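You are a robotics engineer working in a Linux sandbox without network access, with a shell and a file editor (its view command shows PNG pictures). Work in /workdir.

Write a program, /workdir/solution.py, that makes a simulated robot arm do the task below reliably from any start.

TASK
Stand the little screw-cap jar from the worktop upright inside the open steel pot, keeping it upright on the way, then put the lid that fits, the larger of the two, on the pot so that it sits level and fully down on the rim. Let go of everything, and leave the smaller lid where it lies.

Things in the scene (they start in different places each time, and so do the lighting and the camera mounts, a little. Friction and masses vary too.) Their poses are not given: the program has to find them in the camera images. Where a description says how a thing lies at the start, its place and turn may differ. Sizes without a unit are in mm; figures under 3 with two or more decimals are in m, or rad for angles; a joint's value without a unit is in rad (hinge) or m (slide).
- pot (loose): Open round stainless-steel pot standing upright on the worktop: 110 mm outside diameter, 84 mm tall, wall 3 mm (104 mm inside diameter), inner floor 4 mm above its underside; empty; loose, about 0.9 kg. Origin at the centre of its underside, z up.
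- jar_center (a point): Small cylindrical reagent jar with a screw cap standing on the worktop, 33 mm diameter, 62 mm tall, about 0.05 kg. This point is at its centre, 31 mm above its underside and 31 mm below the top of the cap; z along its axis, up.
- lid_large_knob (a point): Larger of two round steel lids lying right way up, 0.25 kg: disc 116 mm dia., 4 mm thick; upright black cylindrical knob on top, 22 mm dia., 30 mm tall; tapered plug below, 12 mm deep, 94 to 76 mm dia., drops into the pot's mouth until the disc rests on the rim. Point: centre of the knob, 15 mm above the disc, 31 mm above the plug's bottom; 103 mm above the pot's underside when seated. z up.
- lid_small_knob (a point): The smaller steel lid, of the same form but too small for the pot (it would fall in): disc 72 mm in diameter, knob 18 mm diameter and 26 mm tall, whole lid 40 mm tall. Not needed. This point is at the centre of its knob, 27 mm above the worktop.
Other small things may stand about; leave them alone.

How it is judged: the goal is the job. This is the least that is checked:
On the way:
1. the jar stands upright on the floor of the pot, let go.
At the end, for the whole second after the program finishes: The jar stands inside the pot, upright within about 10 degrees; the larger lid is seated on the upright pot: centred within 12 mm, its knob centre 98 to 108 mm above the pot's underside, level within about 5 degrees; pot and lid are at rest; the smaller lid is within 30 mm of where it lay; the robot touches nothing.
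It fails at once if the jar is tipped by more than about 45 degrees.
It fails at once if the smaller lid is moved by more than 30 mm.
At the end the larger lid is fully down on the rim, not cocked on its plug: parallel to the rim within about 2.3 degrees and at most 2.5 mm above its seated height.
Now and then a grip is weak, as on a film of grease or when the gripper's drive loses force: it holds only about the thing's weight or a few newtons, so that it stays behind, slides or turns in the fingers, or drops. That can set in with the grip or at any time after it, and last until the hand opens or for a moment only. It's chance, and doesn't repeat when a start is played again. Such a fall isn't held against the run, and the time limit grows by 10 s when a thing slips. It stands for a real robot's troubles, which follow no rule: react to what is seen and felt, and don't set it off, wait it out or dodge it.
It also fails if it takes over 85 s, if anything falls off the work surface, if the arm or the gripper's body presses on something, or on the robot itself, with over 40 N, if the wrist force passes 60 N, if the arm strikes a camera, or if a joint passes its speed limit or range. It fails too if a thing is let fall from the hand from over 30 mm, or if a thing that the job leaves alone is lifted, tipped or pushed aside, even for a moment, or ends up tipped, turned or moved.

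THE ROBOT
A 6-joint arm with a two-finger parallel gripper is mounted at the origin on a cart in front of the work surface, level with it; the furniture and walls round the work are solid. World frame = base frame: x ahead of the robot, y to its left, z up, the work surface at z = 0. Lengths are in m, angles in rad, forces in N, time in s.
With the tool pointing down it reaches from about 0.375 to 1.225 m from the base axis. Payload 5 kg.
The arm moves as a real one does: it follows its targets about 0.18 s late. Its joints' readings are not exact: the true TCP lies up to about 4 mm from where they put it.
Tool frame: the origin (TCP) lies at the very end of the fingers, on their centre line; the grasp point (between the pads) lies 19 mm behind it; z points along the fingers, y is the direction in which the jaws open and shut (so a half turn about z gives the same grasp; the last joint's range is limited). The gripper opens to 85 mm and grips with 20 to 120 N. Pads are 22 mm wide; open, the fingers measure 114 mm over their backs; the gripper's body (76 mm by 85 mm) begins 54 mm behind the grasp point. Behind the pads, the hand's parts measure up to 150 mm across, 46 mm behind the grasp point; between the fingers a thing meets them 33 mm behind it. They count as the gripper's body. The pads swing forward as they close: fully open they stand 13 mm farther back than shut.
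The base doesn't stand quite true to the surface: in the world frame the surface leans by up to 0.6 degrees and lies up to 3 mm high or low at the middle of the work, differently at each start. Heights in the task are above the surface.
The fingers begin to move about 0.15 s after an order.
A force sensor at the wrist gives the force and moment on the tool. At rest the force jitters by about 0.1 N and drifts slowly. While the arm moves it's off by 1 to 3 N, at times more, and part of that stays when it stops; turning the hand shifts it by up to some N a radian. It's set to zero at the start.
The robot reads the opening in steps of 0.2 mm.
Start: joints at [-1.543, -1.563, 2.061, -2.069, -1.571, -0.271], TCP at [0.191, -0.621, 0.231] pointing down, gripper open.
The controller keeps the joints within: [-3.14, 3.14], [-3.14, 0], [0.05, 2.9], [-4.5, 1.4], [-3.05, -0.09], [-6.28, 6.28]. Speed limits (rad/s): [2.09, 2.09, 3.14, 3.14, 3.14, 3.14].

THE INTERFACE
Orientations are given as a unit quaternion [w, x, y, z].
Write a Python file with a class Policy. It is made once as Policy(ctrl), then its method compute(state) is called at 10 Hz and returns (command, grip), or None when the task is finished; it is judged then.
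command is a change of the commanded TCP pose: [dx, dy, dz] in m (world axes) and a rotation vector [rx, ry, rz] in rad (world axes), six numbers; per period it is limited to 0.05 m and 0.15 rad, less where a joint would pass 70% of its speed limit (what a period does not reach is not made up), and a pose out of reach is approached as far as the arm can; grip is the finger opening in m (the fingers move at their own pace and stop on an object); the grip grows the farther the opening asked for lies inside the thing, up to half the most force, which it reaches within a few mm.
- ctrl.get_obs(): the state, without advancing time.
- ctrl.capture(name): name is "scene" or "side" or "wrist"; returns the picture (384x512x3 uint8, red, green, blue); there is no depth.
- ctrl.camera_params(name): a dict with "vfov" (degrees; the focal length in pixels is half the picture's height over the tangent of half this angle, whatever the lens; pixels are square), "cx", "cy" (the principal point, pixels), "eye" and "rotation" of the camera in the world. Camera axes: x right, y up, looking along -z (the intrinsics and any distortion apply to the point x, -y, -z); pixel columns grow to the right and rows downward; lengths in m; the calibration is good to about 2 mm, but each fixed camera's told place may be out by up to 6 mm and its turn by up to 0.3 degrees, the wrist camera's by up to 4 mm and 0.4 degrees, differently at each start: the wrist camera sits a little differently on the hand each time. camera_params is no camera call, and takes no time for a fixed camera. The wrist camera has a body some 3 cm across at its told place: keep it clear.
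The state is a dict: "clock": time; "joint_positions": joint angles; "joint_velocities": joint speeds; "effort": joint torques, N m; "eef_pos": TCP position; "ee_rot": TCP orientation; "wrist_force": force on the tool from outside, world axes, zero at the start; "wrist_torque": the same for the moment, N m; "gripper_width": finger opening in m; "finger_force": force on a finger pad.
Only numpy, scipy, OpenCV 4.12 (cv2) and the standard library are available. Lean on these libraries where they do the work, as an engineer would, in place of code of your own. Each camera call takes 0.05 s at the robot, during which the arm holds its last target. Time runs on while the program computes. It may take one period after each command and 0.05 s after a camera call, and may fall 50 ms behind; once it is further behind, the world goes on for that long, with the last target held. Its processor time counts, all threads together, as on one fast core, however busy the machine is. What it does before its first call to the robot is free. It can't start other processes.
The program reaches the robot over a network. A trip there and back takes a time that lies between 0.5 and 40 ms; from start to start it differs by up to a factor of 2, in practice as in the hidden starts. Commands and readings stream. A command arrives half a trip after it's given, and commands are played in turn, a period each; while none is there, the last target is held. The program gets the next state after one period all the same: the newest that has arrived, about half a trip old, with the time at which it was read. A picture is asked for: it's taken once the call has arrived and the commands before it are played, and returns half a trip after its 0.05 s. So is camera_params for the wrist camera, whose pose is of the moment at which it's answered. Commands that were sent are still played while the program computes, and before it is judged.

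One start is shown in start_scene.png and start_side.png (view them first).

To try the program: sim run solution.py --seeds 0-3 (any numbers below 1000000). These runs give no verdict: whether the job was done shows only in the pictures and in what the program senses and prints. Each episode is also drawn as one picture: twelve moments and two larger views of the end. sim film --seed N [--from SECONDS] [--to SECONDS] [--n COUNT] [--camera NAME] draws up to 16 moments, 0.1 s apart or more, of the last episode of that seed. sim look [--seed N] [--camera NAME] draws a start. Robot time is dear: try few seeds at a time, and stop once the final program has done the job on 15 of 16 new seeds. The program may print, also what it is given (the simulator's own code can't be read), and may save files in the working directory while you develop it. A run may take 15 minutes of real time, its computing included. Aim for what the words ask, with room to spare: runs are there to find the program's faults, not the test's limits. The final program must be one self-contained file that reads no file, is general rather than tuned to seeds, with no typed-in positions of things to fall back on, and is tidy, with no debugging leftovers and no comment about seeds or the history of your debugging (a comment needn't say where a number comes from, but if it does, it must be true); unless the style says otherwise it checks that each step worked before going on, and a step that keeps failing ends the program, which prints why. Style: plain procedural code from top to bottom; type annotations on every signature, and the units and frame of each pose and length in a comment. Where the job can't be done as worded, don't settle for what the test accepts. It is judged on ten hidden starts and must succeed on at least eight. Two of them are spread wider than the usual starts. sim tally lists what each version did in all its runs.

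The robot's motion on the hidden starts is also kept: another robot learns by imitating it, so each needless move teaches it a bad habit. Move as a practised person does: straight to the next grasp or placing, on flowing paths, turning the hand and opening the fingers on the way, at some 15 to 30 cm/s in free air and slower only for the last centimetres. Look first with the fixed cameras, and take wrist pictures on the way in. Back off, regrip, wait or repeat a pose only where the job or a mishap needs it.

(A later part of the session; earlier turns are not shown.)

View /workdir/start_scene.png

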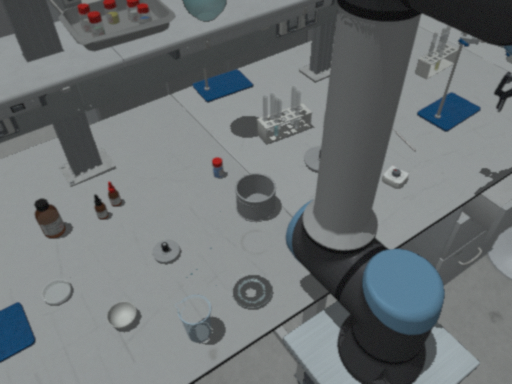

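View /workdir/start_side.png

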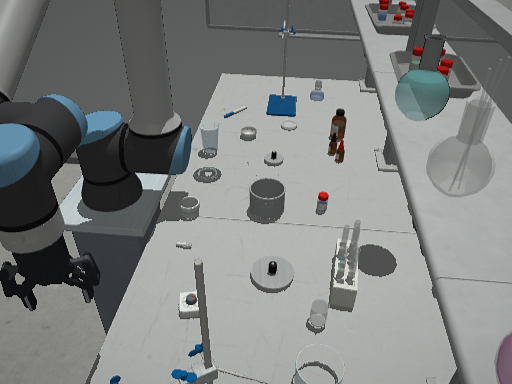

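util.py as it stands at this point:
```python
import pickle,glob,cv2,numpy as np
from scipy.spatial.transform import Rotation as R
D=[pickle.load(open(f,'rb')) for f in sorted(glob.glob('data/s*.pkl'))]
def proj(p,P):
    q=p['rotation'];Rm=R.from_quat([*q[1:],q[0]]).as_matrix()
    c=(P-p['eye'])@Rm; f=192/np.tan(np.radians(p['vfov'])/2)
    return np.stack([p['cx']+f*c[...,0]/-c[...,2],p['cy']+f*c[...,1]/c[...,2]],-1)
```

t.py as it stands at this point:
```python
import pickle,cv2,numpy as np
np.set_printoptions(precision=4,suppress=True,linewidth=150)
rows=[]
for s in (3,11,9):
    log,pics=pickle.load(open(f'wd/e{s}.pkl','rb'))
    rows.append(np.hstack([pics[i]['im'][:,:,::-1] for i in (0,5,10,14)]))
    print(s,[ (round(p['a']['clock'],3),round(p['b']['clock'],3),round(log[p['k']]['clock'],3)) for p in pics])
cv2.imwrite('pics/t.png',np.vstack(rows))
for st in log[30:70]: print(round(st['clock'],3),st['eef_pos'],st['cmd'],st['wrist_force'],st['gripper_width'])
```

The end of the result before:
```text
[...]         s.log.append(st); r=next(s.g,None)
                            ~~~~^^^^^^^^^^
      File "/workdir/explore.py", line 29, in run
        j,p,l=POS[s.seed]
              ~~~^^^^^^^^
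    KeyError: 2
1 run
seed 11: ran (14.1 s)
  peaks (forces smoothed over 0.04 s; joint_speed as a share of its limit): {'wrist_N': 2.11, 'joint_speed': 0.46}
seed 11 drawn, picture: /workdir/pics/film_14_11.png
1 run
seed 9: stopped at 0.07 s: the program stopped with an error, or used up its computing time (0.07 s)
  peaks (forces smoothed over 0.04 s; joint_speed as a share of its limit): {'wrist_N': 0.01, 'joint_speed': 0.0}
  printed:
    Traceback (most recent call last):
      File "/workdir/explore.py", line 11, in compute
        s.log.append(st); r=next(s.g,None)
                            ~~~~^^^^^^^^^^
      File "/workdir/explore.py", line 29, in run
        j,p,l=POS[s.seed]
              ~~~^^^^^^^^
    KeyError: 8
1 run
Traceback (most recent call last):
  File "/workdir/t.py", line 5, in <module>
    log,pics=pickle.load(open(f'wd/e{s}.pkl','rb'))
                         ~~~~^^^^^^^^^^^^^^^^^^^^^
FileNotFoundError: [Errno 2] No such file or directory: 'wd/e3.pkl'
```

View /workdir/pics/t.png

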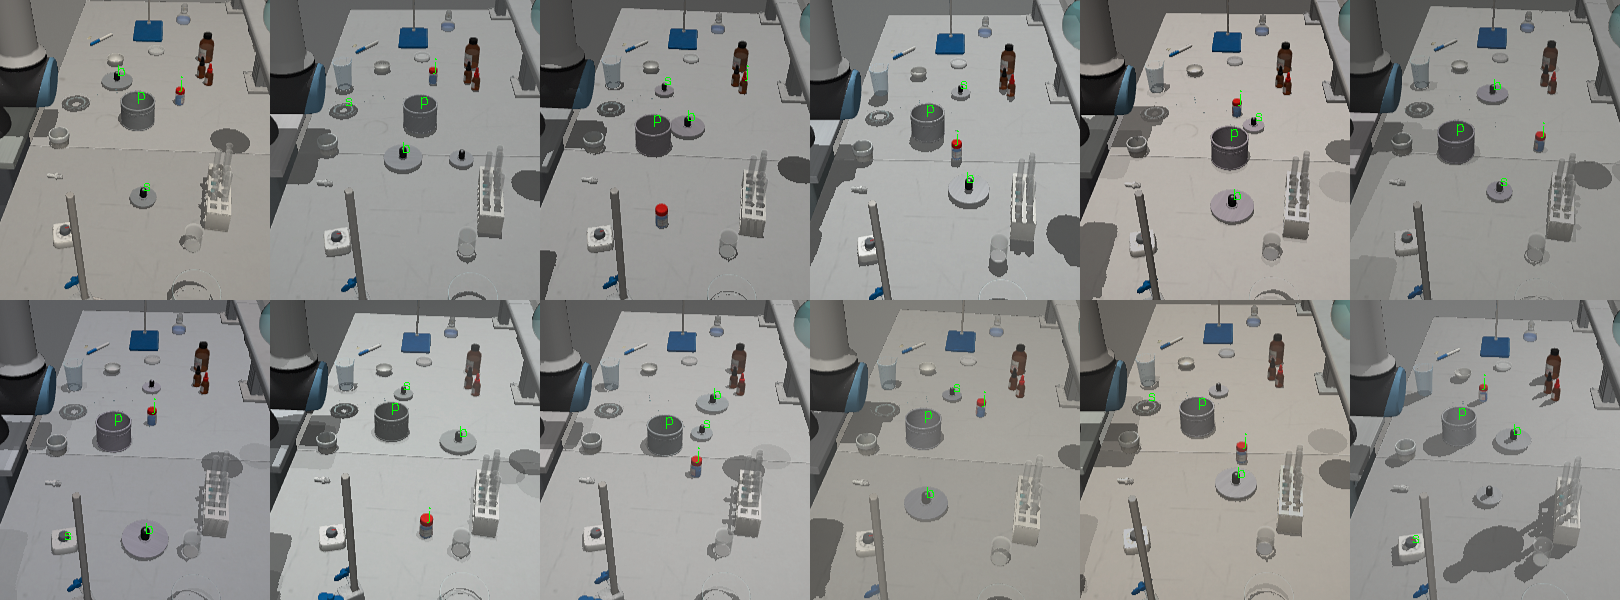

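```bash
cd /workdir; sed -i 's/^POS={/POS={8:((.594,-.156),(.494,-.03),(.648,.216)),/' explore.py; sim run explore.py --seeds 2; sim run explore.py --seeds 8; ls wd; sed -i 's/for s in (3,11,9):/for s in [f[1:-4] for f in __import__("os").listdir("wd")]:/' t.py; python3 t.py
```

View /workdir/pics/t.png

```text
seed 2: ran (14.22 s)
  peaks (forces smoothed over 0.04 s; joint_speed as a share of its limit): {'wrist_N': 1.96, 'joint_speed': 0.46}
seed 2 drawn, picture: /workdir/pics/film_16_2.png
1 run
seed 8: stopped at 0.07 s: the program stopped with an error, or used up its computing time (0.07 s)
  peaks (forces smoothed over 0.04 s; joint_speed as a share of its limit): {'wrist_N': 0.02, 'joint_speed': 0.0}
  printed:
    Traceback (most recent call last):
      File "/workdir/explore.py", line 11, in compute
        s.log.append(st); r=next(s.g,None)
                            ~~~~^^^^^^^^^^
      File "/workdir/explore.py", line 29, in run
        j,p,l=POS[s.seed]
              ~~~^^^^^^^^
    KeyError: 10
1 run
e11.pkl
e3.pkl
3 [(0.0, 0.058, 0.167), (3.367, 3.433, 3.533), (3.933, 4.0, 4.1), (4.8, 4.867, 4.967), (5.167, 5.233, 5.333), (6.333, 6.4, 6.5), (7.517, 7.583, 7.683), (7.883, 7.95, 8.05), (8.25, 8.317, 8.417), (8.617, 8.683, 8.783), (9.383, 9.45, 9.55), (10.25, 10.317, 10.417), (10.717, 10.783, 10.883), (11.483, 11.55, 11.65), (12.75, 12.817, 12.917)]
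11 [(0.0, 0.058, 0.167), (3.367, 3.425, 3.525), (3.925, 3.983, 4.083), (4.783, 4.842, 4.942), (5.142, 5.2, 5.3), (6.3, 6.358, 6.458), (7.467, 7.525, 7.625), (7.825, 7.883, 7.983), (8.183, 8.242, 8.342), (8.542, 8.6, 8.7), (9.3, 9.358, 9.458), (10.158, 10.217, 10.317), (10.617, 10.675, 10.775), (11.375, 11.433, 11.533), (12.633, 12.692, 12.792)]
3.067 [ 0.4609 -0.1421  0.1864] [ 0.4658 -0.047   0.1781] [-0.1202 -0.3079  0.8994] 0.05994
3.167 [ 0.4632 -0.109   0.1836] [ 0.468 -0.011  0.175] [-0.5885 -0.4582 -0.0649] 0.05994
3.267 [ 0.4655 -0.0745  0.1806] [0.4702 0.025  0.1719] [ 0.4451 -0.0067 -0.2349] 0.05994
3.367 [ 0.4677 -0.0391  0.1775] [0.4725 0.0606 0.1688] [-0.382   0.8515 -0.1021] 0.05994
3.525 [0.4703 0.0101 0.1731] [0.4746 0.0951 0.1658] [-0.0254 -0.8266  0.9516] 0.05994
3.625 [0.472  0.0372 0.1709] [0.4767 0.1281 0.163 ] [ 0.5199 -0.5065  0.4971] 0.05994
3.725 [0.4742 0.0688 0.1682] [0.4786 0.1592 0.1603] [-0.9575  0.4177  0.1852] 0.05994
3.825 [0.4763 0.1016 0.1654] [0.4804 0.1877 0.1578] [ 0.2984  0.1122 -0.8018] 0.05994
3.925 [0.4782 0.1336 0.1626] [0.482  0.2132 0.1556] [ 0.0315  0.6172 -0.123 ] 0.05994
4.083 [0.4803 0.1749 0.159 ] [0.4833 0.2352 0.1537] [ 0.0202 -0.6752 -0.0747] 0.05994
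4.183 [0.4814 0.1956 0.1572] [0.4845 0.2532 0.1521] [-0.9661  0.094  -0.7883] 0.05994
4.283 [0.4828 0.2173 0.1554] [0.4853 0.2666 0.151 ] [-0.5497  0.4278 -0.9656] 0.05994
4.383 [0.4839 0.2373 0.1536] [0.4858 0.2751 0.1503] [0.3532 0.7922 0.0799] 0.05994
4.483 [0.4848 0.2539 0.1521] [0.486 0.278 0.15 ] [0.2134 1.1818 0.3596] 0.05994
4.583 [0.4854 0.2661 0.1511] [0.486  0.278  0.1482] [-0.2859  0.9102 -0.125 ] 0.05994
4.683 [0.4858 0.2733 0.1504] [0.486  0.278  0.1432] [ 0.0495  0.7415 -0.009 ] 0.05994
4.783 [0.486  0.2765 0.1491] [0.486 0.278 0.136] [-0.0132  0.5135  0.3108] 0.05994
4.942 [0.486  0.2778 0.1447] [0.486  0.278  0.1271] [0.1732 0.0331 0.2687] 0.05994
5.042 [0.4861 0.278  0.1402] [0.486  0.278  0.1175] [-0.2856 -0.1147  0.8604] 0.05994
5.142 [0.4861 0.278  0.1331] [0.486  0.278  0.1079] [-0.3629  0.4065  0.5689] 0.05994
5.3 [0.486  0.278  0.1212] [0.486 0.278 0.099] [-0.3054  0.1262  0.2558] 0.05994
5.4 [0.4861 0.278  0.1141] [0.486  0.278  0.0918] [0.1062 0.2082 0.6541] 0.05994
5.5 [0.4861 0.278  0.1058] [0.486  0.278  0.0868] [ 0.1306  0.2812 -0.0256] 0.05994
5.6 [0.486  0.278  0.0979] [0.486 0.278 0.085] [-0.3141 -0.0445 -0.0304] 0.05994
5.7 [0.486  0.278  0.0916] [0.486 0.278 0.085] [-0.3931 -0.4914 -0.4534] 0.05994
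5.8 [0.4859 0.278  0.0875] [0.486 0.278 0.085] [-0.0736 -0.2477 -0.2835] 0.05994
5.9 [0.4859 0.278  0.0858] [0.486 0.278 0.085] [ 0.0403 -0.0785  0.1122] 0.05994
6.0 [0.486  0.278  0.0853] [0.486 0.278 0.085] [-0.1148  0.0132  0.2209] 0.05994
6.1 [0.486  0.278  0.0851] [0.486 0.278 0.085] [-0.1803 -0.0167  0.264 ] 0.05994
6.2 [0.486 0.278 0.085] [0.486 0.278 0.085] [-0.1539  0.0093  0.32  ] 0.05994
6.3 [0.486 0.278 0.085] [0.486 0.278 0.085] [-0.0105  0.0348  0.1829] 0.05994
6.458 [0.486 0.278 0.085] [0.486  0.278  0.0886] [-0.1128  0.0708  0.3158] 0.05994
6.567 [0.4859 0.278  0.0851] [0.486  0.278  0.0979] [-0.2336  0.0581 -0.0009] 0.05994
6.667 [0.4859 0.278  0.0869] [0.486  0.278  0.1106] [-0.2746  0.2371 -0.6704] 0.05994
6.767 [0.4859 0.278  0.0925] [0.486  0.278  0.1244] [-0.1638  0.3339 -0.7343] 0.05994
6.867 [0.486 0.278 0.102] [0.486  0.278  0.1371] [-0.0172  0.2972 -0.4665] 0.05994
6.967 [0.4861 0.278  0.1141] [0.486  0.278  0.1464] [ 0.7187 -0.2815 -0.0179] 0.05994
7.067 [0.4862 0.2781 0.1268] [0.486 0.278 0.15 ] [-0.2044  0.2331  0.212 ] 0.05994
7.167 [0.4862 0.2781 0.1379] [0.4849 0.274  0.15  ] [-0.47    0.2662  0.5668] 0.05994
7.267 [0.4863 0.2779 0.1452] [0.4819 0.263  0.15  ] [0.3655 0.9289 0.4733] 0.05994
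```

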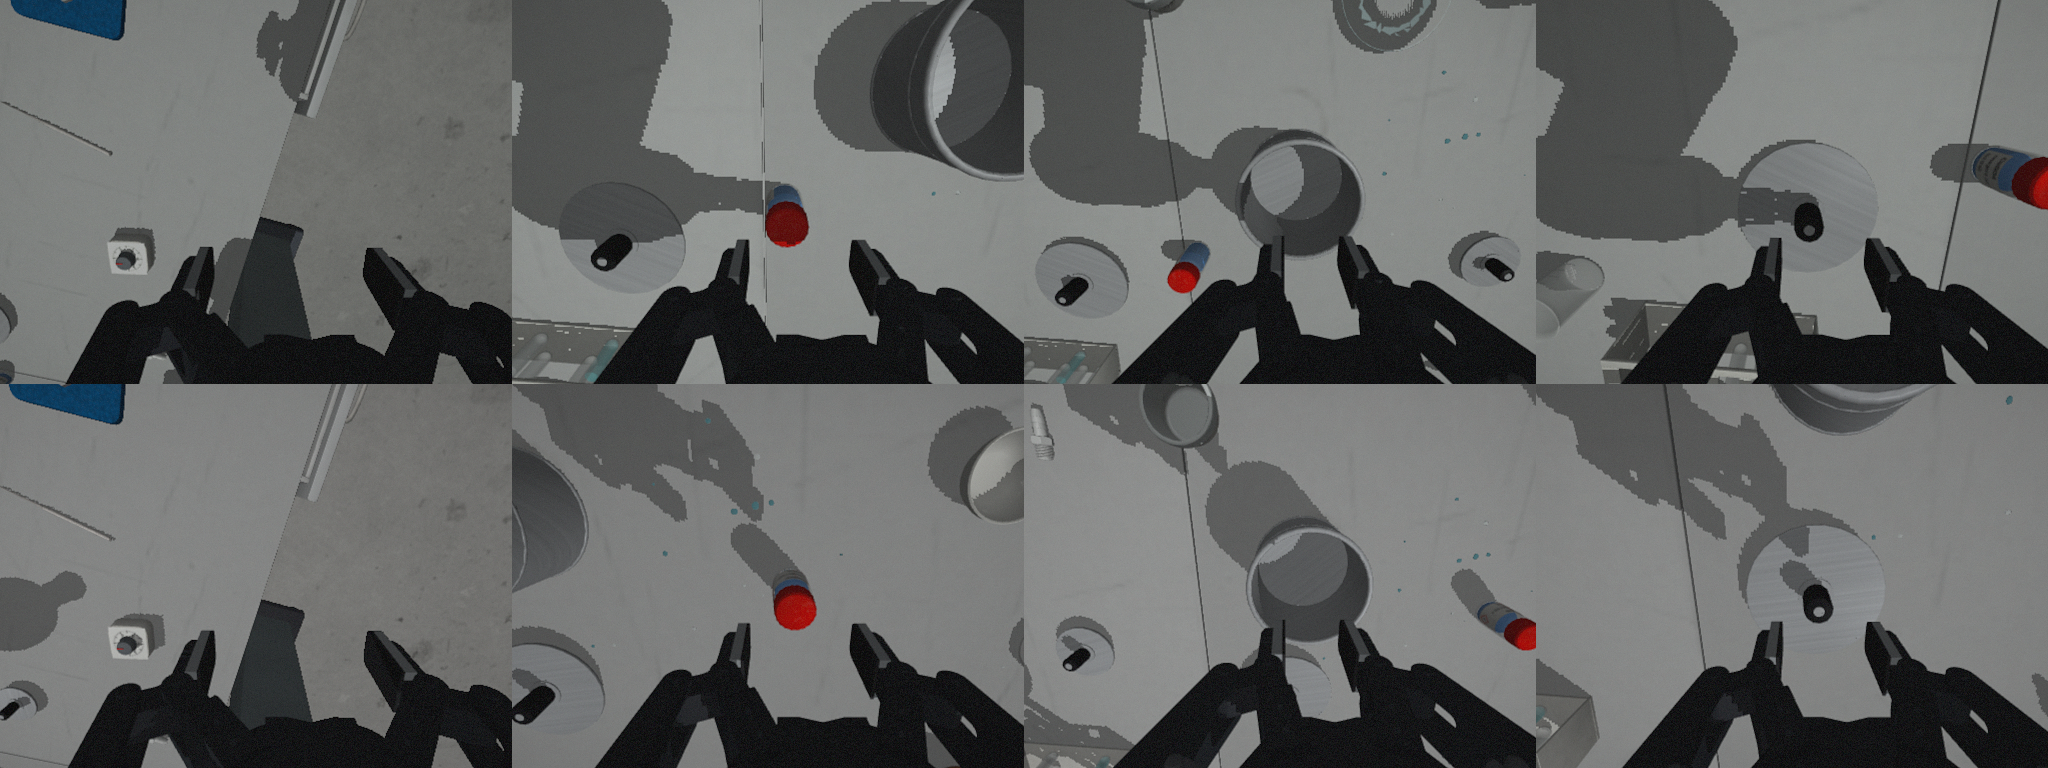

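```bash
cd /workdir; cat > t.py <<'E'
import pickle,cv2,numpy as np
rows=[]
for s in (3,11):
    log,pics=pickle.load(open(f'wd/e{s}.pkl','rb'))
    rows.append(np.hstack([cv2.resize(np.clip(pics[i]['im'][120:300,170:380,::-1]*1.6,0,255).astype('u1'),None,fx=3,fy=3,interpolation=cv2.INTER_CUBIC) for i in (5,10,14)]))
cv2.imwrite('pics/t.png',np.vstack(rows))
from util import *
cv2.imwrite('pics/t2.png',np.vstack([np.hstack([cv2.resize(np.clip(D[4*r+c]['wrist'][0][225:325,165:430,::-1]*2.,0,255).astype('u1'),None,fx=1.8,fy=1.8,interpolation=cv2.INTER_CUBIC) for c in range(4)]) for r in range(3)]))
for d in D[:3]:
    st=d['st'];p=d['wrist'][1];q=st['ee_rot'];M=R.from_quat([*q[1:],q[0]]);q=p['rotation'];C=R.from_quat([*q[1:],q[0]])
    print(M.inv().apply(p['eye']-st['eef_pos']),(M.inv()*C).as_matrix().round(4).tolist())
for i in (0,5):
    st=pics[i]['b'];p=pics[i]['cam'];q=st['ee_rot'];M=R.from_quat([*q[1:],q[0]]);q=p['rotation'];C=R.from_quat([*q[1:],q[0]])
    print(M.inv().apply(p['eye']-st['eef_pos']),(M.inv()*C).as_matrix().round(4).tolist())
E
python3 t.py
```

View /workdir/pics/t.png

View /workdir/pics/t2.png

```text
[ 0.08334223 -0.01540988 -0.14227672] [[-0.0004, 0.9465, 0.3226], [1.0, 0.0004, 0.0001], [0.0, 0.3226, -0.9465]]
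[ 0.0833583  -0.01541395 -0.14229295] [[-0.0005, 0.9465, 0.3226], [1.0, 0.0004, 0.0001], [0.0, 0.3226, -0.9465]]
[ 0.08334478 -0.01540096 -0.14227507] [[-0.0004, 0.9465, 0.3226], [1.0, 0.0004, 0.0001], [-0.0, 0.3226, -0.9465]]
[ 0.08335153 -0.0154118  -0.14228989] [[-0.0004, 0.9465, 0.3226], [1.0, 0.0004, 0.0001], [0.0, 0.3226, -0.9465]]
[ 0.08335848 -0.01541423 -0.14225819] [[-0.0004, 0.9465, 0.3226], [1.0, 0.0004, 0.0001], [0.0, 0.3226, -0.9465]]
```

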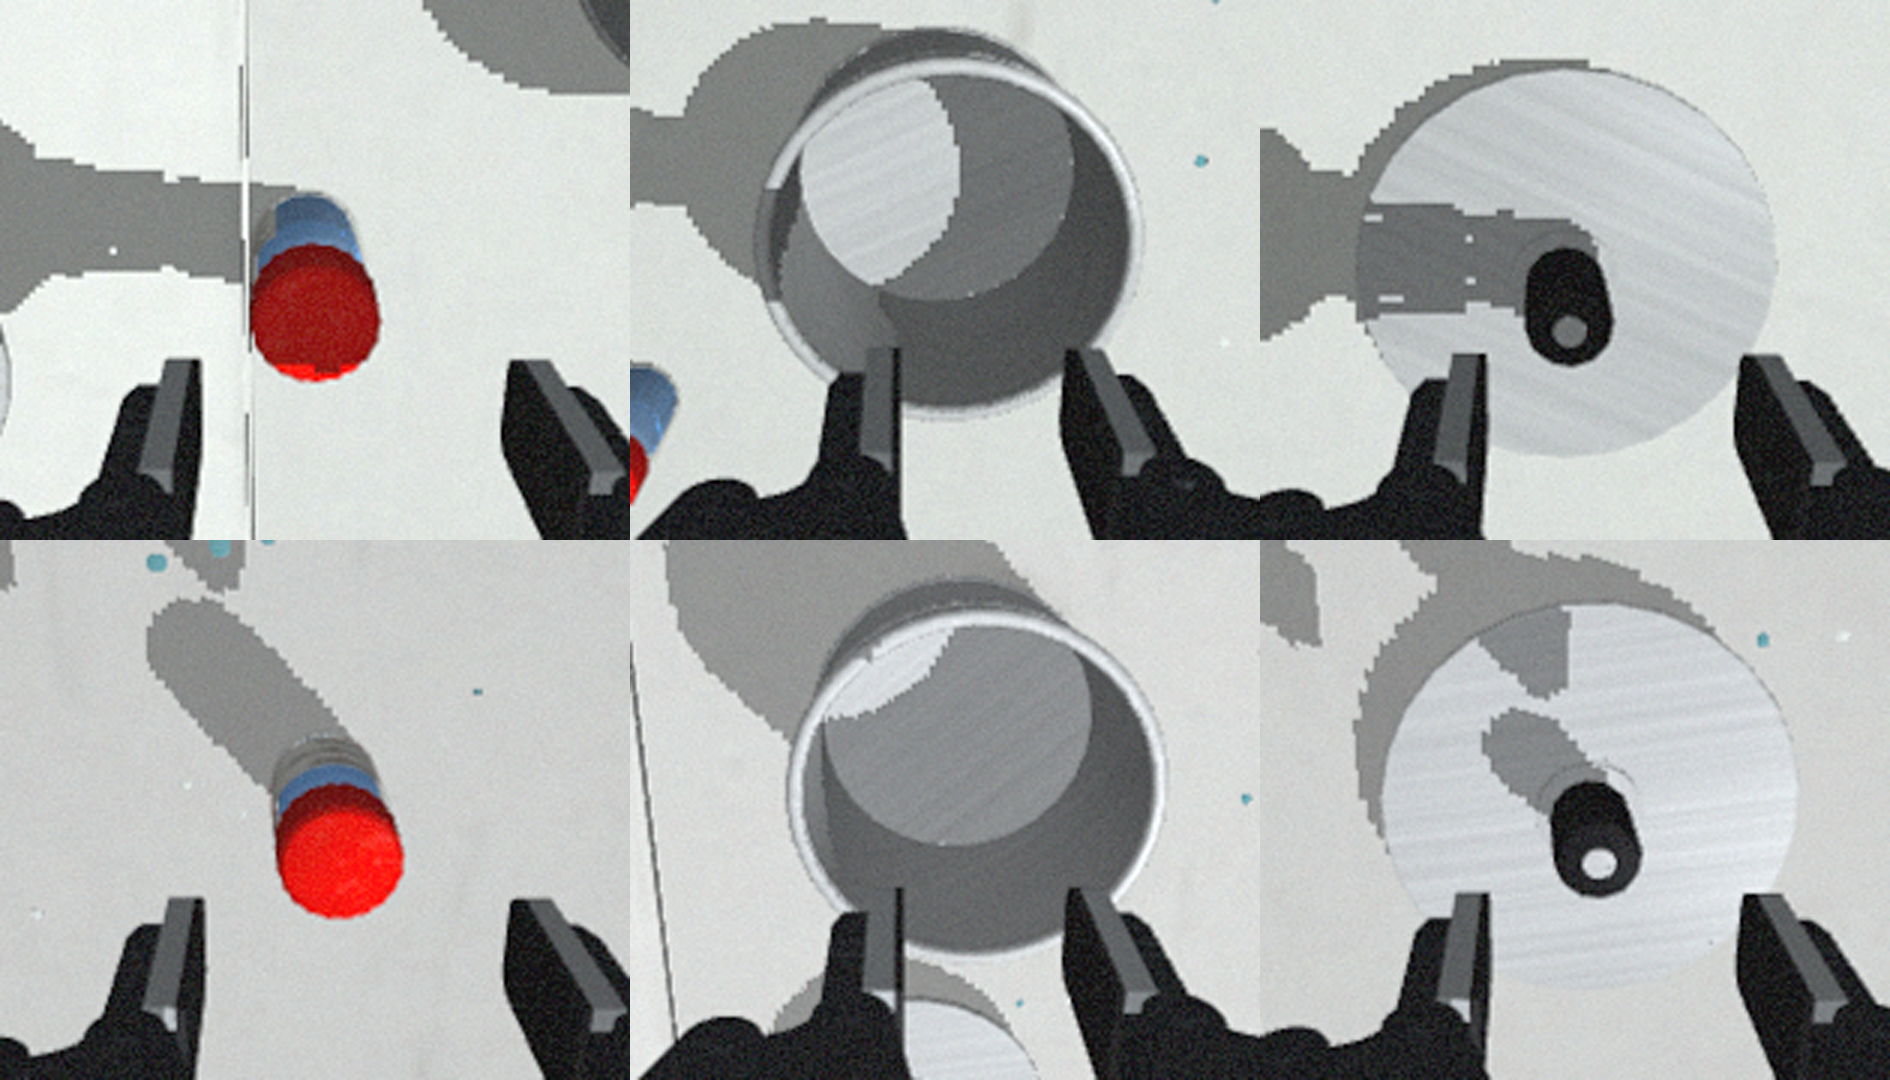

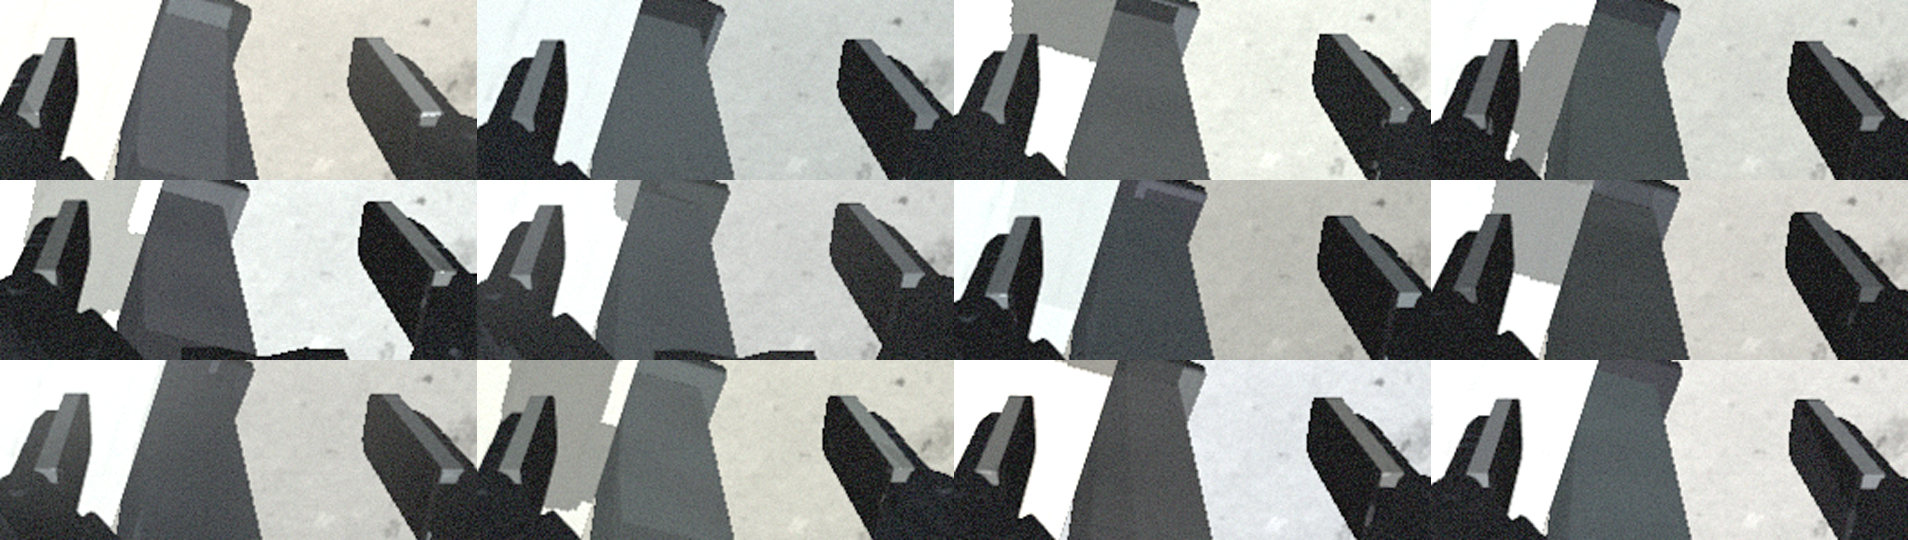

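```bash
cd /workdir; cat > vis.py <<'E'
from dataclasses import dataclass, replace
from typing import Any, Callable, Generator, NamedTuple, Optional

import cv2
import numpy as np
from scipy.ndimage import map_coordinates
from scipy.optimize import least_squares
from scipy.spatial.transform import Rotation

Array = np.ndarray
UP = np.array([0.0, 0.0, 1.0])


class Pose(NamedTuple):
    pos: Array  # m, in the parent frame (the world unless a comment says otherwise)
    rot: Rotation  # own axes -> parent axes


class View(NamedTuple):
    image: Array  # RGB, float
    camera: Pose  # world
    focal: float  # px
    centre: Array  # principal point, px
    clear: Array  # 1 where the robot does not block the pixel, else 0


class Band(NamedTuple):
    """A cylindrical part of a thing whose outline shows in the wrist camera."""
    radius: float  # m
    low: float  # m above the thing's underside
    high: float  # m above the thing's underside
    edge: str  # what its inside is, against its outside: "red", "dark" or "any"
    points: int  # how many samples go round it


class Thing(NamedTuple):
    """A round thing. Its pose is that of the centre of its underside, z up its axis."""
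    name: str
    bands: tuple[Band, ...]
    tilt_spread: float  # rad, how readily a fit may lean it


POT = Thing("pot", (Band(0.052, 0.083, 0.083, "dark", 72),), 0.001)
JAR = Thing("jar", (Band(0.0147, 0.051, 0.0615, "red", 40),), 0.001)
LID = Thing("lid", (Band(0.058, 0.014, 0.016, "any", 72), Band(0.0105, 0.018, 0.043, "dark", 24)), 0.1)


def compose(a: Pose, b: Pose) -> Pose:
    return Pose(a.pos + a.rot.apply(b.pos), a.rot * b.rot)


def invert(a: Pose) -> Pose:
    return Pose(-a.rot.inv().apply(a.pos), a.rot.inv())


def as_pose(pos: Array, quat: Array) -> Pose:
    return Pose(np.array(pos, float), Rotation.from_quat(quat, scalar_first=True))


def make_view(image: Array, params: dict) -> View:
    focal = image.shape[0] / 2 / np.tan(np.radians(params["vfov"]) / 2)
    return View(image.astype(np.float32), as_pose(params["eye"], params["rotation"]), focal,
                np.array([params["cx"], params["cy"]]), np.ones(image.shape[:2], np.float32))


def project(view: View, points: Array) -> Array:
    """World points (m) -> pixels (column, row)."""
    local = (points - view.camera.pos) @ view.camera.rot.as_matrix()
    return view.centre + view.focal * local[..., :2] * [1, -1] / np.maximum(-local[..., 2:], 0.01)


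def sample(image: Array, pixels: Array) -> Array:
    """Image values at a 2-D array of pixels, 0 outside the picture."""
    return cv2.remap(image, pixels.astype(np.float32), None, cv2.INTER_LINEAR)


def block(view: View, points: Array) -> None:
    """Mark what lies behind the convex hull of the world points (m) as not seen."""
    cv2.fillConvexPoly(view.clear, cv2.convexHull(project(view, points).round().astype(np.int32)), 0)


def box(xs: tuple, ys: tuple, zs: tuple) -> Array:
    return np.array([[x, y, z] for x in xs for y in ys for z in zs])


def redness(image: Array) -> Array:
    """1 on the cap's red, 0 on grey and on brown glass."""
    red, green, blue = cv2.split(image)
    return np.clip(((red - np.maximum(green, blue) - np.abs(green - blue)) / (red + 20) - 0.15) / 0.3, 0, 1)


def match_edges(view: View, layers: Array, pixels: Array, normals: Array, signed: Array, reach: float) -> tuple[Array, Array]:
    offsets = np.arange(-reach - 1, reach + 1.01, 0.25)
    strength = edge_strength(layers, pixels[:, None] + offsets[:, None] * normals[:, None], normals[:, None], signed[:, None])
E
cat > vis.py.head <<'E'
E
python3 - <<'E'
s=open('/workdir/vis.py').read()
s=s[:s.index('def match_edges')]
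s+='''def edge_layers(image: Array) -> dict[str, Array]:
    """Per kind of edge, a picture that steps up from the inside of such an edge to its outside."""
    colour = cv2.GaussianBlur(np.log(image + 10), (0, 0), 0.8)
    grey = colour.mean(axis=2)
    tint = cv2.GaussianBlur(colour[..., 2] - colour[..., 1], (0, 0), 0.8)
    return {"red": -cv2.GaussianBlur(redness(image), (0, 0), 0.8), "dark": grey, "any": cv2.merge([grey, 2 * tint])}


def edge_strength(layers: dict[str, Array], edge: str, pixels: Array, normals: Array) -> Array:
    """The step in a layer across each pixel, along its outward normal."""
    step = sample(layers[edge], pixels + normals) - sample(layers[edge], pixels - normals)
    return np.linalg.norm(step, axis=-1) if edge == "any" else np.maximum(step, 0)


def outline(band: Band, pose: Pose, eye: Array) -> tuple[Array, Array]:
    """A band's silhouette from the eye (m, world): points (m) and outward directions, thing frame."""
    angles = np.linspace(0, 2 * np.pi, band.points, endpoint=False)
    outward = np.c_[np.cos(angles), np.sin(angles), 0 * angles]
    facing = outward @ pose.rot.inv().apply(eye - pose.pos) > band.radius
    return band.radius * outward + np.where(facing, band.low, band.high)[:, None] * UP, outward


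def trace(view: View, band: Band, pose: Pose, shifts: Array) -> tuple[Array, Array, Array]:
    """A band's silhouette points (m, thing frame), and their pixels and normals per shift (m, world)."""
    points, outward = outline(band, pose, view.camera.pos)
    world = pose.pos + pose.rot.apply(points)
    tangents = project(view, world + pose.rot.apply(np.cross(UP, outward)) * 1e-4) - project(view, world)
    normals = tangents[:, ::-1] * [-1, 1] / np.linalg.norm(tangents, axis=1, keepdims=True)
    return points, project(view, world + shifts[:, None]), normals


def nearest_edges(layers: dict[str, Array], edge: str, pixels: Array, normals: Array, reach: float) -> tuple[Array, Array]:
    """The best edge within reach (px) along each normal: its pixel, and whether there is one."""
    offsets = np.arange(-reach, reach + 0.01, 0.2)
    line = pixels[:, None] + offsets[:, None] * normals[:, None]
    strength = edge_strength(layers, edge, line, normals[:, None])
    peak = (strength[:, 1:-1] >= strength[:, :-2]) & (strength[:, 1:-1] > strength[:, 2:])
    merit = peak * np.sqrt(strength[:, 1:-1]) * np.exp(-0.5 * (offsets[1:-1] / reach) ** 2)
    rows, best = np.arange(len(pixels)), merit.argmax(axis=1) + 1
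    return line[rows, best], peak.any(axis=1) & (strength[rows, best] > EDGE_FLOOR[edge])


def search(view: View, layers: dict[str, Array], thing: Thing, guess: Pose, reach: float, rises: Array) -> Pose:
    """The place within reach (m) of the guess, at one of the rises (m), where the outline matches best."""
    steps = np.arange(-reach, reach + 1e-6, 0.002)
    shifts = box(tuple(steps), tuple(steps), tuple(rises))
    score = np.zeros(len(shifts))
    for band in thing.bands:
        _, pixels, normals = trace(view, band, guess, shifts)
        strength = edge_strength(layers, band.edge, pixels, normals) * sample(view.clear, pixels)
        score += (strength / (strength + 2 * EDGE_FLOOR[band.edge])).mean(axis=1)
    return Pose(guess.pos + shifts[score.argmax()], guess.rot)


def fit(view: View, thing: Thing, guess: Pose, reach: float, rises: Array = np.zeros(1)) -> Optional[Pose]:
    """The thing's world pose from its outline in a wrist picture, or None if it is not near the guess."""
    layers = edge_layers(view.image)
    start = pose = search(view, layers, thing, guess, reach, rises)
    x = np.zeros(5)  # shift (m) and lean (rad) from start, world axes

    def posed(x: Array) -> Pose:
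        return Pose(start.pos + x[:3], Rotation.from_rotvec([x[3], x[4], 0]) * start.rot)

    def misses(x: Array) -> Array:
        moved = posed(x)
        return ((project(view, moved.pos + moved.rot.apply(points)) - edges) * normals).sum(axis=1)

    def residuals(x: Array) -> Array:
        return np.r_[misses(x)[found], x[2] / 0.01, x[3:] / thing.tilt_spread]

    for window in (5.0, 3.0, 2.0):  # px
        parts = []
        for index, band in enumerate(thing.bands):
            points, pixels, normals = trace(view, band, pose, np.zeros((1, 3)))
            edges, found = nearest_edges(layers, band.edge, pixels[0], normals, window)
            seen = sample(view.clear, pixels)[0] > 0.99
            parts.append((points[seen], normals[seen], edges[seen], found[seen], np.full(seen.sum(), index)))
        points, normals, edges, found, owner = (np.concatenate(part) for part in zip(*parts))
        if found.sum() < 12:
            return None
        x = least_squares(residuals, x, loss="cauchy", f_scale=0.6, x_scale=[1, 1, 2, 20, 20], max_nfev=8).x
        pose = posed(x)
    good = found & (np.abs(misses(x)) < 1.0)
    shares = [good[owner == index].mean() for index in np.unique(owner)]
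    DBG.append((view, edges, good, shares, np.std(misses(x)[good])))
    return pose if min(shares) > 0.5 else None


def pad_setback(opening: float) -> float:
    """How far (m) the fingertips stand behind the TCP at an opening (m)."""
    return 0.013 * (opening / 0.085) ** 2.5


def block_hand(view: View, tcp: Pose, opening: float) -> None:
    """Mask the fingers, their knuckles and the gripper's body in a wrist view."""
    tip, half = 0.001 - pad_setback(opening), opening / 2  # m, tool frame
    parts = [box((-0.04, 0.04), (-0.15, 0.15), (-0.1, -0.066))]
    for side in (-1, 1):
        parts.append(box((-0.012, 0.012), (side * (half - 0.001), side * (half + 0.016)), (tip, -0.07)))
        parts.append(np.r_[box((-0.02, 0.02), (side * half, side * (half + 0.034)), (tip - 0.04,)),
                           box((-0.02, 0.02), (side * 0.012, side * 0.07), (-0.09,))])
    for part in parts:
        block(view, tcp.pos + tcp.rot.apply(part))


def calibrate_mount(view: View, tcp: Pose, opening: float) -> Pose:
    """The wrist camera's pose in the tool frame, corrected so that the open pads are seen where they are."""
    mount = compose(invert(tcp), view.camera)
    view = view._replace(camera=mount)
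    half, tip = opening / 2, -pad_setback(opening)  # m, tool frame
    points, along = [], []
    for side in (-1, 1):
        points += [[0.011, side * (half + y), tip] for y in np.linspace(0.0015, 0.005, 6)]
        points += [[x, side * half, tip] for x in np.linspace(-0.008, 0.008, 8)]
        along += [[0, 1, 0]] * 6 + [[side, 0, 0]] * 8
    points = np.array(points)
    tangents = project(view, points + 1e-4 * np.array(along)) - project(view, points)
    normals = tangents[:, ::-1] * [1, -1] / np.linalg.norm(tangents, axis=1, keepdims=True)
    layers = edge_layers(view.image)
    steps = tuple(np.arange(-0.006, 0.0061, 0.0008))
    shifts = box(steps, steps, steps)  # m, of the pads as the told camera sees them
    strength = edge_strength(layers, "dark", project(view, points + shifts[:, None]), normals)
    shift = shifts[np.sqrt(strength).mean(axis=1).argmax()]
    edges, found = nearest_edges(layers, "dark", project(view, points + shift), normals, 2.0)

    def residuals(shift: Array) -> Array:
        return ((project(view, points + shift) - edges) * normals).sum(axis=1)[found]

    shift = least_squares(residuals, shift, loss="soft_l1", f_scale=0.5).x
    DBG.append((view, edges, found, shift, np.std(residuals(shift))))
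    return Pose(mount.pos - shift, mount.rot)

DBG=[]
EDGE_FLOOR = {"red": 0.15, "dark": 0.05, "any": 0.025}
'''
open('/workdir/vis.py','w').write(s)
E
rm vis.py.head
cat > t.py <<'E'
from vis import *
from util import D
import pickle,time
np.set_printoptions(precision=1,suppress=True,linewidth=150)
cv2.setNumThreads(1)
tcp=lambda st:as_pose(st['eef_pos'],st['ee_rot'])
S=[]
for d in D:
    calibrate_mount(make_view(*d['wrist']),tcp(d['st']),d['st']['gripper_width']); print(DBG[-1][3]*1e3,DBG[-1][2].sum(),round(DBG[-1][4],2)); S.append(DBG[-1][3])
print(np.mean(S,0)*1e3)
POS={3:((.56,-.054),(.464,.066),(.596,-.202)),11:((.486,.278),(.422,.042),(.6,.03))}
ims=[]
for s in (3,11):
    log,pics=pickle.load(open(f'wd/e{s}.pkl','rb'))
    p=pics[0];m=calibrate_mount(make_view(p['im'],p['cam']),tcp(p['b']),p['b']['gripper_width'])
    for p in pics[1:]:
        k=['jar','pot','lid'].index(p['tag']);th=(JAR,POT,LID)[k];o=''
        for back in (0.05,0):
            a,b=tcp(p['a']),tcp(p['b']);u=1-back/(p['b']['clock']-p['a']['clock'])
            T=Pose(a.pos+u*(b.pos-a.pos),Rotation.from_rotvec(u*(b.rot*a.rot.inv()).as_rotvec())*a.rot)
            v=make_view(p['im'],pics[0]['cam'])._replace(camera=compose(T,m));block_hand(v,T,p['b']['gripper_width'])
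            t=time.process_time();r=fit(v,th,Pose(np.r_[POS[s][k],0],Rotation.identity()),.02);t=time.process_time()-t
            o+=f' {r and (r.pos*1e3,np.degrees(r.rot.as_rotvec()[:2]))}'.replace('array','')
        print(s,p['tag'],(b.pos-a.pos)*1e3,o,np.array(DBG[-1][3])*100,round(DBG[-1][4],2),round(t,3))
        im=(v.image*(1+.4*v.clear[...,None])).clip(0,255).astype('u1')[:,:,::-1].copy()
        for e,g in zip(*DBG[-1][1:3]): im[int(np.clip(e[1]+.5,0,383)),int(np.clip(e[0]+.5,0,511))]=(0,255,0) if g else (255,0,255)
        ims.append(im)
cv2.imwrite('pics/t.png',np.vstack([np.hstack([ims[i+o] for i in(2,8,13)]) for o in (0,14)]))
E
python3 t.py
```

View /workdir/pics/t.png

```text
[-3.5 -1.  -0.6] 27 0.16
[-4.   2.9 -1.3] 28 0.43
[-1.6  1.8 -1.8] 28 0.38
[-4.9  2.3  0.2] 28 0.55
[0.8 2.6 1.7] 28 0.35
[-0.8  1.8  2.9] 28 0.56
[-1.9  2.9 -2.7] 28 0.45
[-1.6  0.6 -1.2] 28 0.47
[-1.9  3.5 -1.1] 28 0.3
[-4.6 -0.8  1.8] 28 0.36
[-3.   0.4 -0.9] 28 0.5
[-4.9  2.9  0.7] 28 0.23
[-2.7  1.7 -0.2]
3 jar [ 4.5 10.1 -2. ]  None None [-0.5  0.2  0. ] 0.48 0.013
3 jar [ 3.8  8.6 -1.7]  (([553.1, -61.7,   7.8]), ([ 0., -0.])) (([556.8, -55.5,   6.2]), ([ 0., -0.])) [100.] 0.21 0.028
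3 jar [ 0.2  0.3 -1.8]  (([554.3, -59.4,   5.5]), ([-0., -0.])) (([554.4, -59.2,   4.3]), ([-0., -0.])) [100.] 0.2 0.062
3 jar [ 0.   0.  -5.5]  (([553.9, -59.6,   4.9]), ([-0., -0.])) (([553.9, -59.5,   0.6]), ([-0., -0.])) [100.] 0.23 0.058
3 jar [ 0. -0. -0.]  (([553.6, -59.9,   3.9]), ([ 0., -0.])) (([553.5, -59.9,   4.1]), ([ 0., -0.])) [100.] 0.38 0.056
3 pot [-3.1  3.8  0.3]  (([459.3,  65.9,  -1.9]), ([0., 0.])) (([457. ,  68.8,  -1.6]), ([0., 0.])) [80.6] 0.32 0.065
3 pot [-6.3  7.9  0. ]  (([459. ,  68.6,  -3.6]), ([ 1.4, -0. ])) (([454.3,  74.9,  -3.7]), ([ 1.6, -0. ])) [91.7] 0.23 0.065
3 pot [-6.7  8.4 -0. ]  (([459.2,  66.4,  -3.4]), ([ 0., -0.])) (([454.2,  72.6,  -3.5]), ([ 0., -0.])) [93.1] 0.39 0.057
3 pot [-4.1  5.  -0. ]  (([460.2,  65.5,  -3.9]), ([ 0., -0.])) (([457.1,  69.3,  -3.9]), ([0., 0.])) [89.7] 0.37 0.06
3 pot [ 0. -0.  0.]  (([461.1,  64.4,  -3.7]), ([ 0., -0.])) (([461.,  67.,  -4.]), ([ 2., -0.])) [90.7] 0.29 0.061
3 lid [  8.8 -17.8  -0.6]  (([ 585.1, -193.8,   20.3]), ([ 7.9, -5.4])) (([ 591.1, -206.4,   21.2]), ([ 8.4, -6. ])) [ 82.9 100. ] 0.37 0.063
3 lid [  7.8 -16.   -0.6]  (([ 596.9, -210.3,   -4.6]), ([0.9, 0.8])) (([ 602.8, -222.2,   -4.9]), ([1.1, 0.6])) [94.4 91.7] 0.37 0.064
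3 lid [ 0.  -0.1 -5.1]  (([ 596.3, -207.8,   -6.8]), ([0.2, 0.7])) (([ 596.3, -207.9,  -10.6]), ([0.2, 0.7])) [ 87.5 100. ] 0.38 0.094
3 lid [ 0. -0.  0.]  (([ 596.2, -208. ,   -5. ]), ([0.2, 1.1])) (([ 596.4, -208.1,   -5.2]), ([0.2, 0.9])) [ 75. 100.] 0.37 0.073
11 jar [ 1.3 20.8 -1.8]  None None [-0.5  0.3  0.1] 0.23 0.013
11 jar [ 1.1 17.8 -1.5]  (([483.3, 279.1,  -2.4]), ([0., 0.])) (([486.3, 294.3,  -3.7]), ([ 0., -0.])) [100.] 0.29 0.029
11 jar [ 0.1  0.8 -1.5]  (([481.5, 278. ,   3.3]), ([-0., -0.])) (([481.5, 278.7,   2.1]), ([-0., -0.])) [100.] 0.24 0.065
11 jar [ 0.   0.  -4.8]  (([481.6, 277.8,   1.5]), ([-0., -0.])) (([481.5, 277.9,  -2.6]), ([-0., -0.])) [100.] 0.24 0.058
11 jar [ 0. -0.  0.]  (([480.3, 277.4,   2.5]), ([ 0., -0.])) (([480.4, 277.4,   2.3]), ([ 0., -0.])) [100.] 0.31 0.057
11 pot [-1.8 -6.5  0.2]  (([423.7,  44.2,  -7.3]), ([0., 0.])) (([422.3,  38. ,  -7.9]), ([ 0., -0.])) [89.5] 0.2 0.059
11 pot [ -3.6 -13.7   0.1]  (([424.2,  40.4, -12.4]), ([ 0., -0.])) None [36.1] 0.49 0.079
11 pot [ -3.9 -14.5   0. ]  (([421.8,  43.5,  -7. ]), ([ 0., -0.])) None [37.5] 0.42 0.07
11 pot [-2.5 -8.8 -0.1]  (([419.1,  43.6,   1.9]), ([0., 0.])) (([417. ,  36. ,   1.9]), ([0., 0.])) [50.8] 0.37 0.064
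11 pot [-0. -0. -0.]  (([423.3,  48.7,  -7.9]), ([ 0., -0.])) (([423.3,  48.7,  -7.9]), ([ 0., -0.])) [78.7] 0.27 0.064
11 lid [10.4 -0.7 -0.5]  (([584.3,  20.2,  -2.8]), ([-0.8, -1.9])) (([594.3,  20.5,  -1.5]), ([ 0.4, -5.1])) [100.] 0.41 0.069
11 lid [ 9.3 -0.6 -0.6]  (([603.7,  30.6,  -9.4]), ([-0.6, -2.7])) (([611.7,  30.1,  -9.9]), ([-0.6, -2.6])) [ 95.7 100. ] 0.32 0.064
11 lid [ 0.1  0.  -4.4]  (([600.2,  30.5,  -9.8]), ([ 0. , -0.2])) (([600.3,  30.5, -13.5]), ([ 0.2, -0.2])) [ 83.3 100. ] 0.33 0.064
11 lid [ 0. -0.  0.]  (([600.2,  29.8,  -7.4]), ([-0.7, -0.2])) (([600.2,  29.8,  -7.6]), ([-0.6, -0.1])) [100. 100.] 0.34 0.087
```

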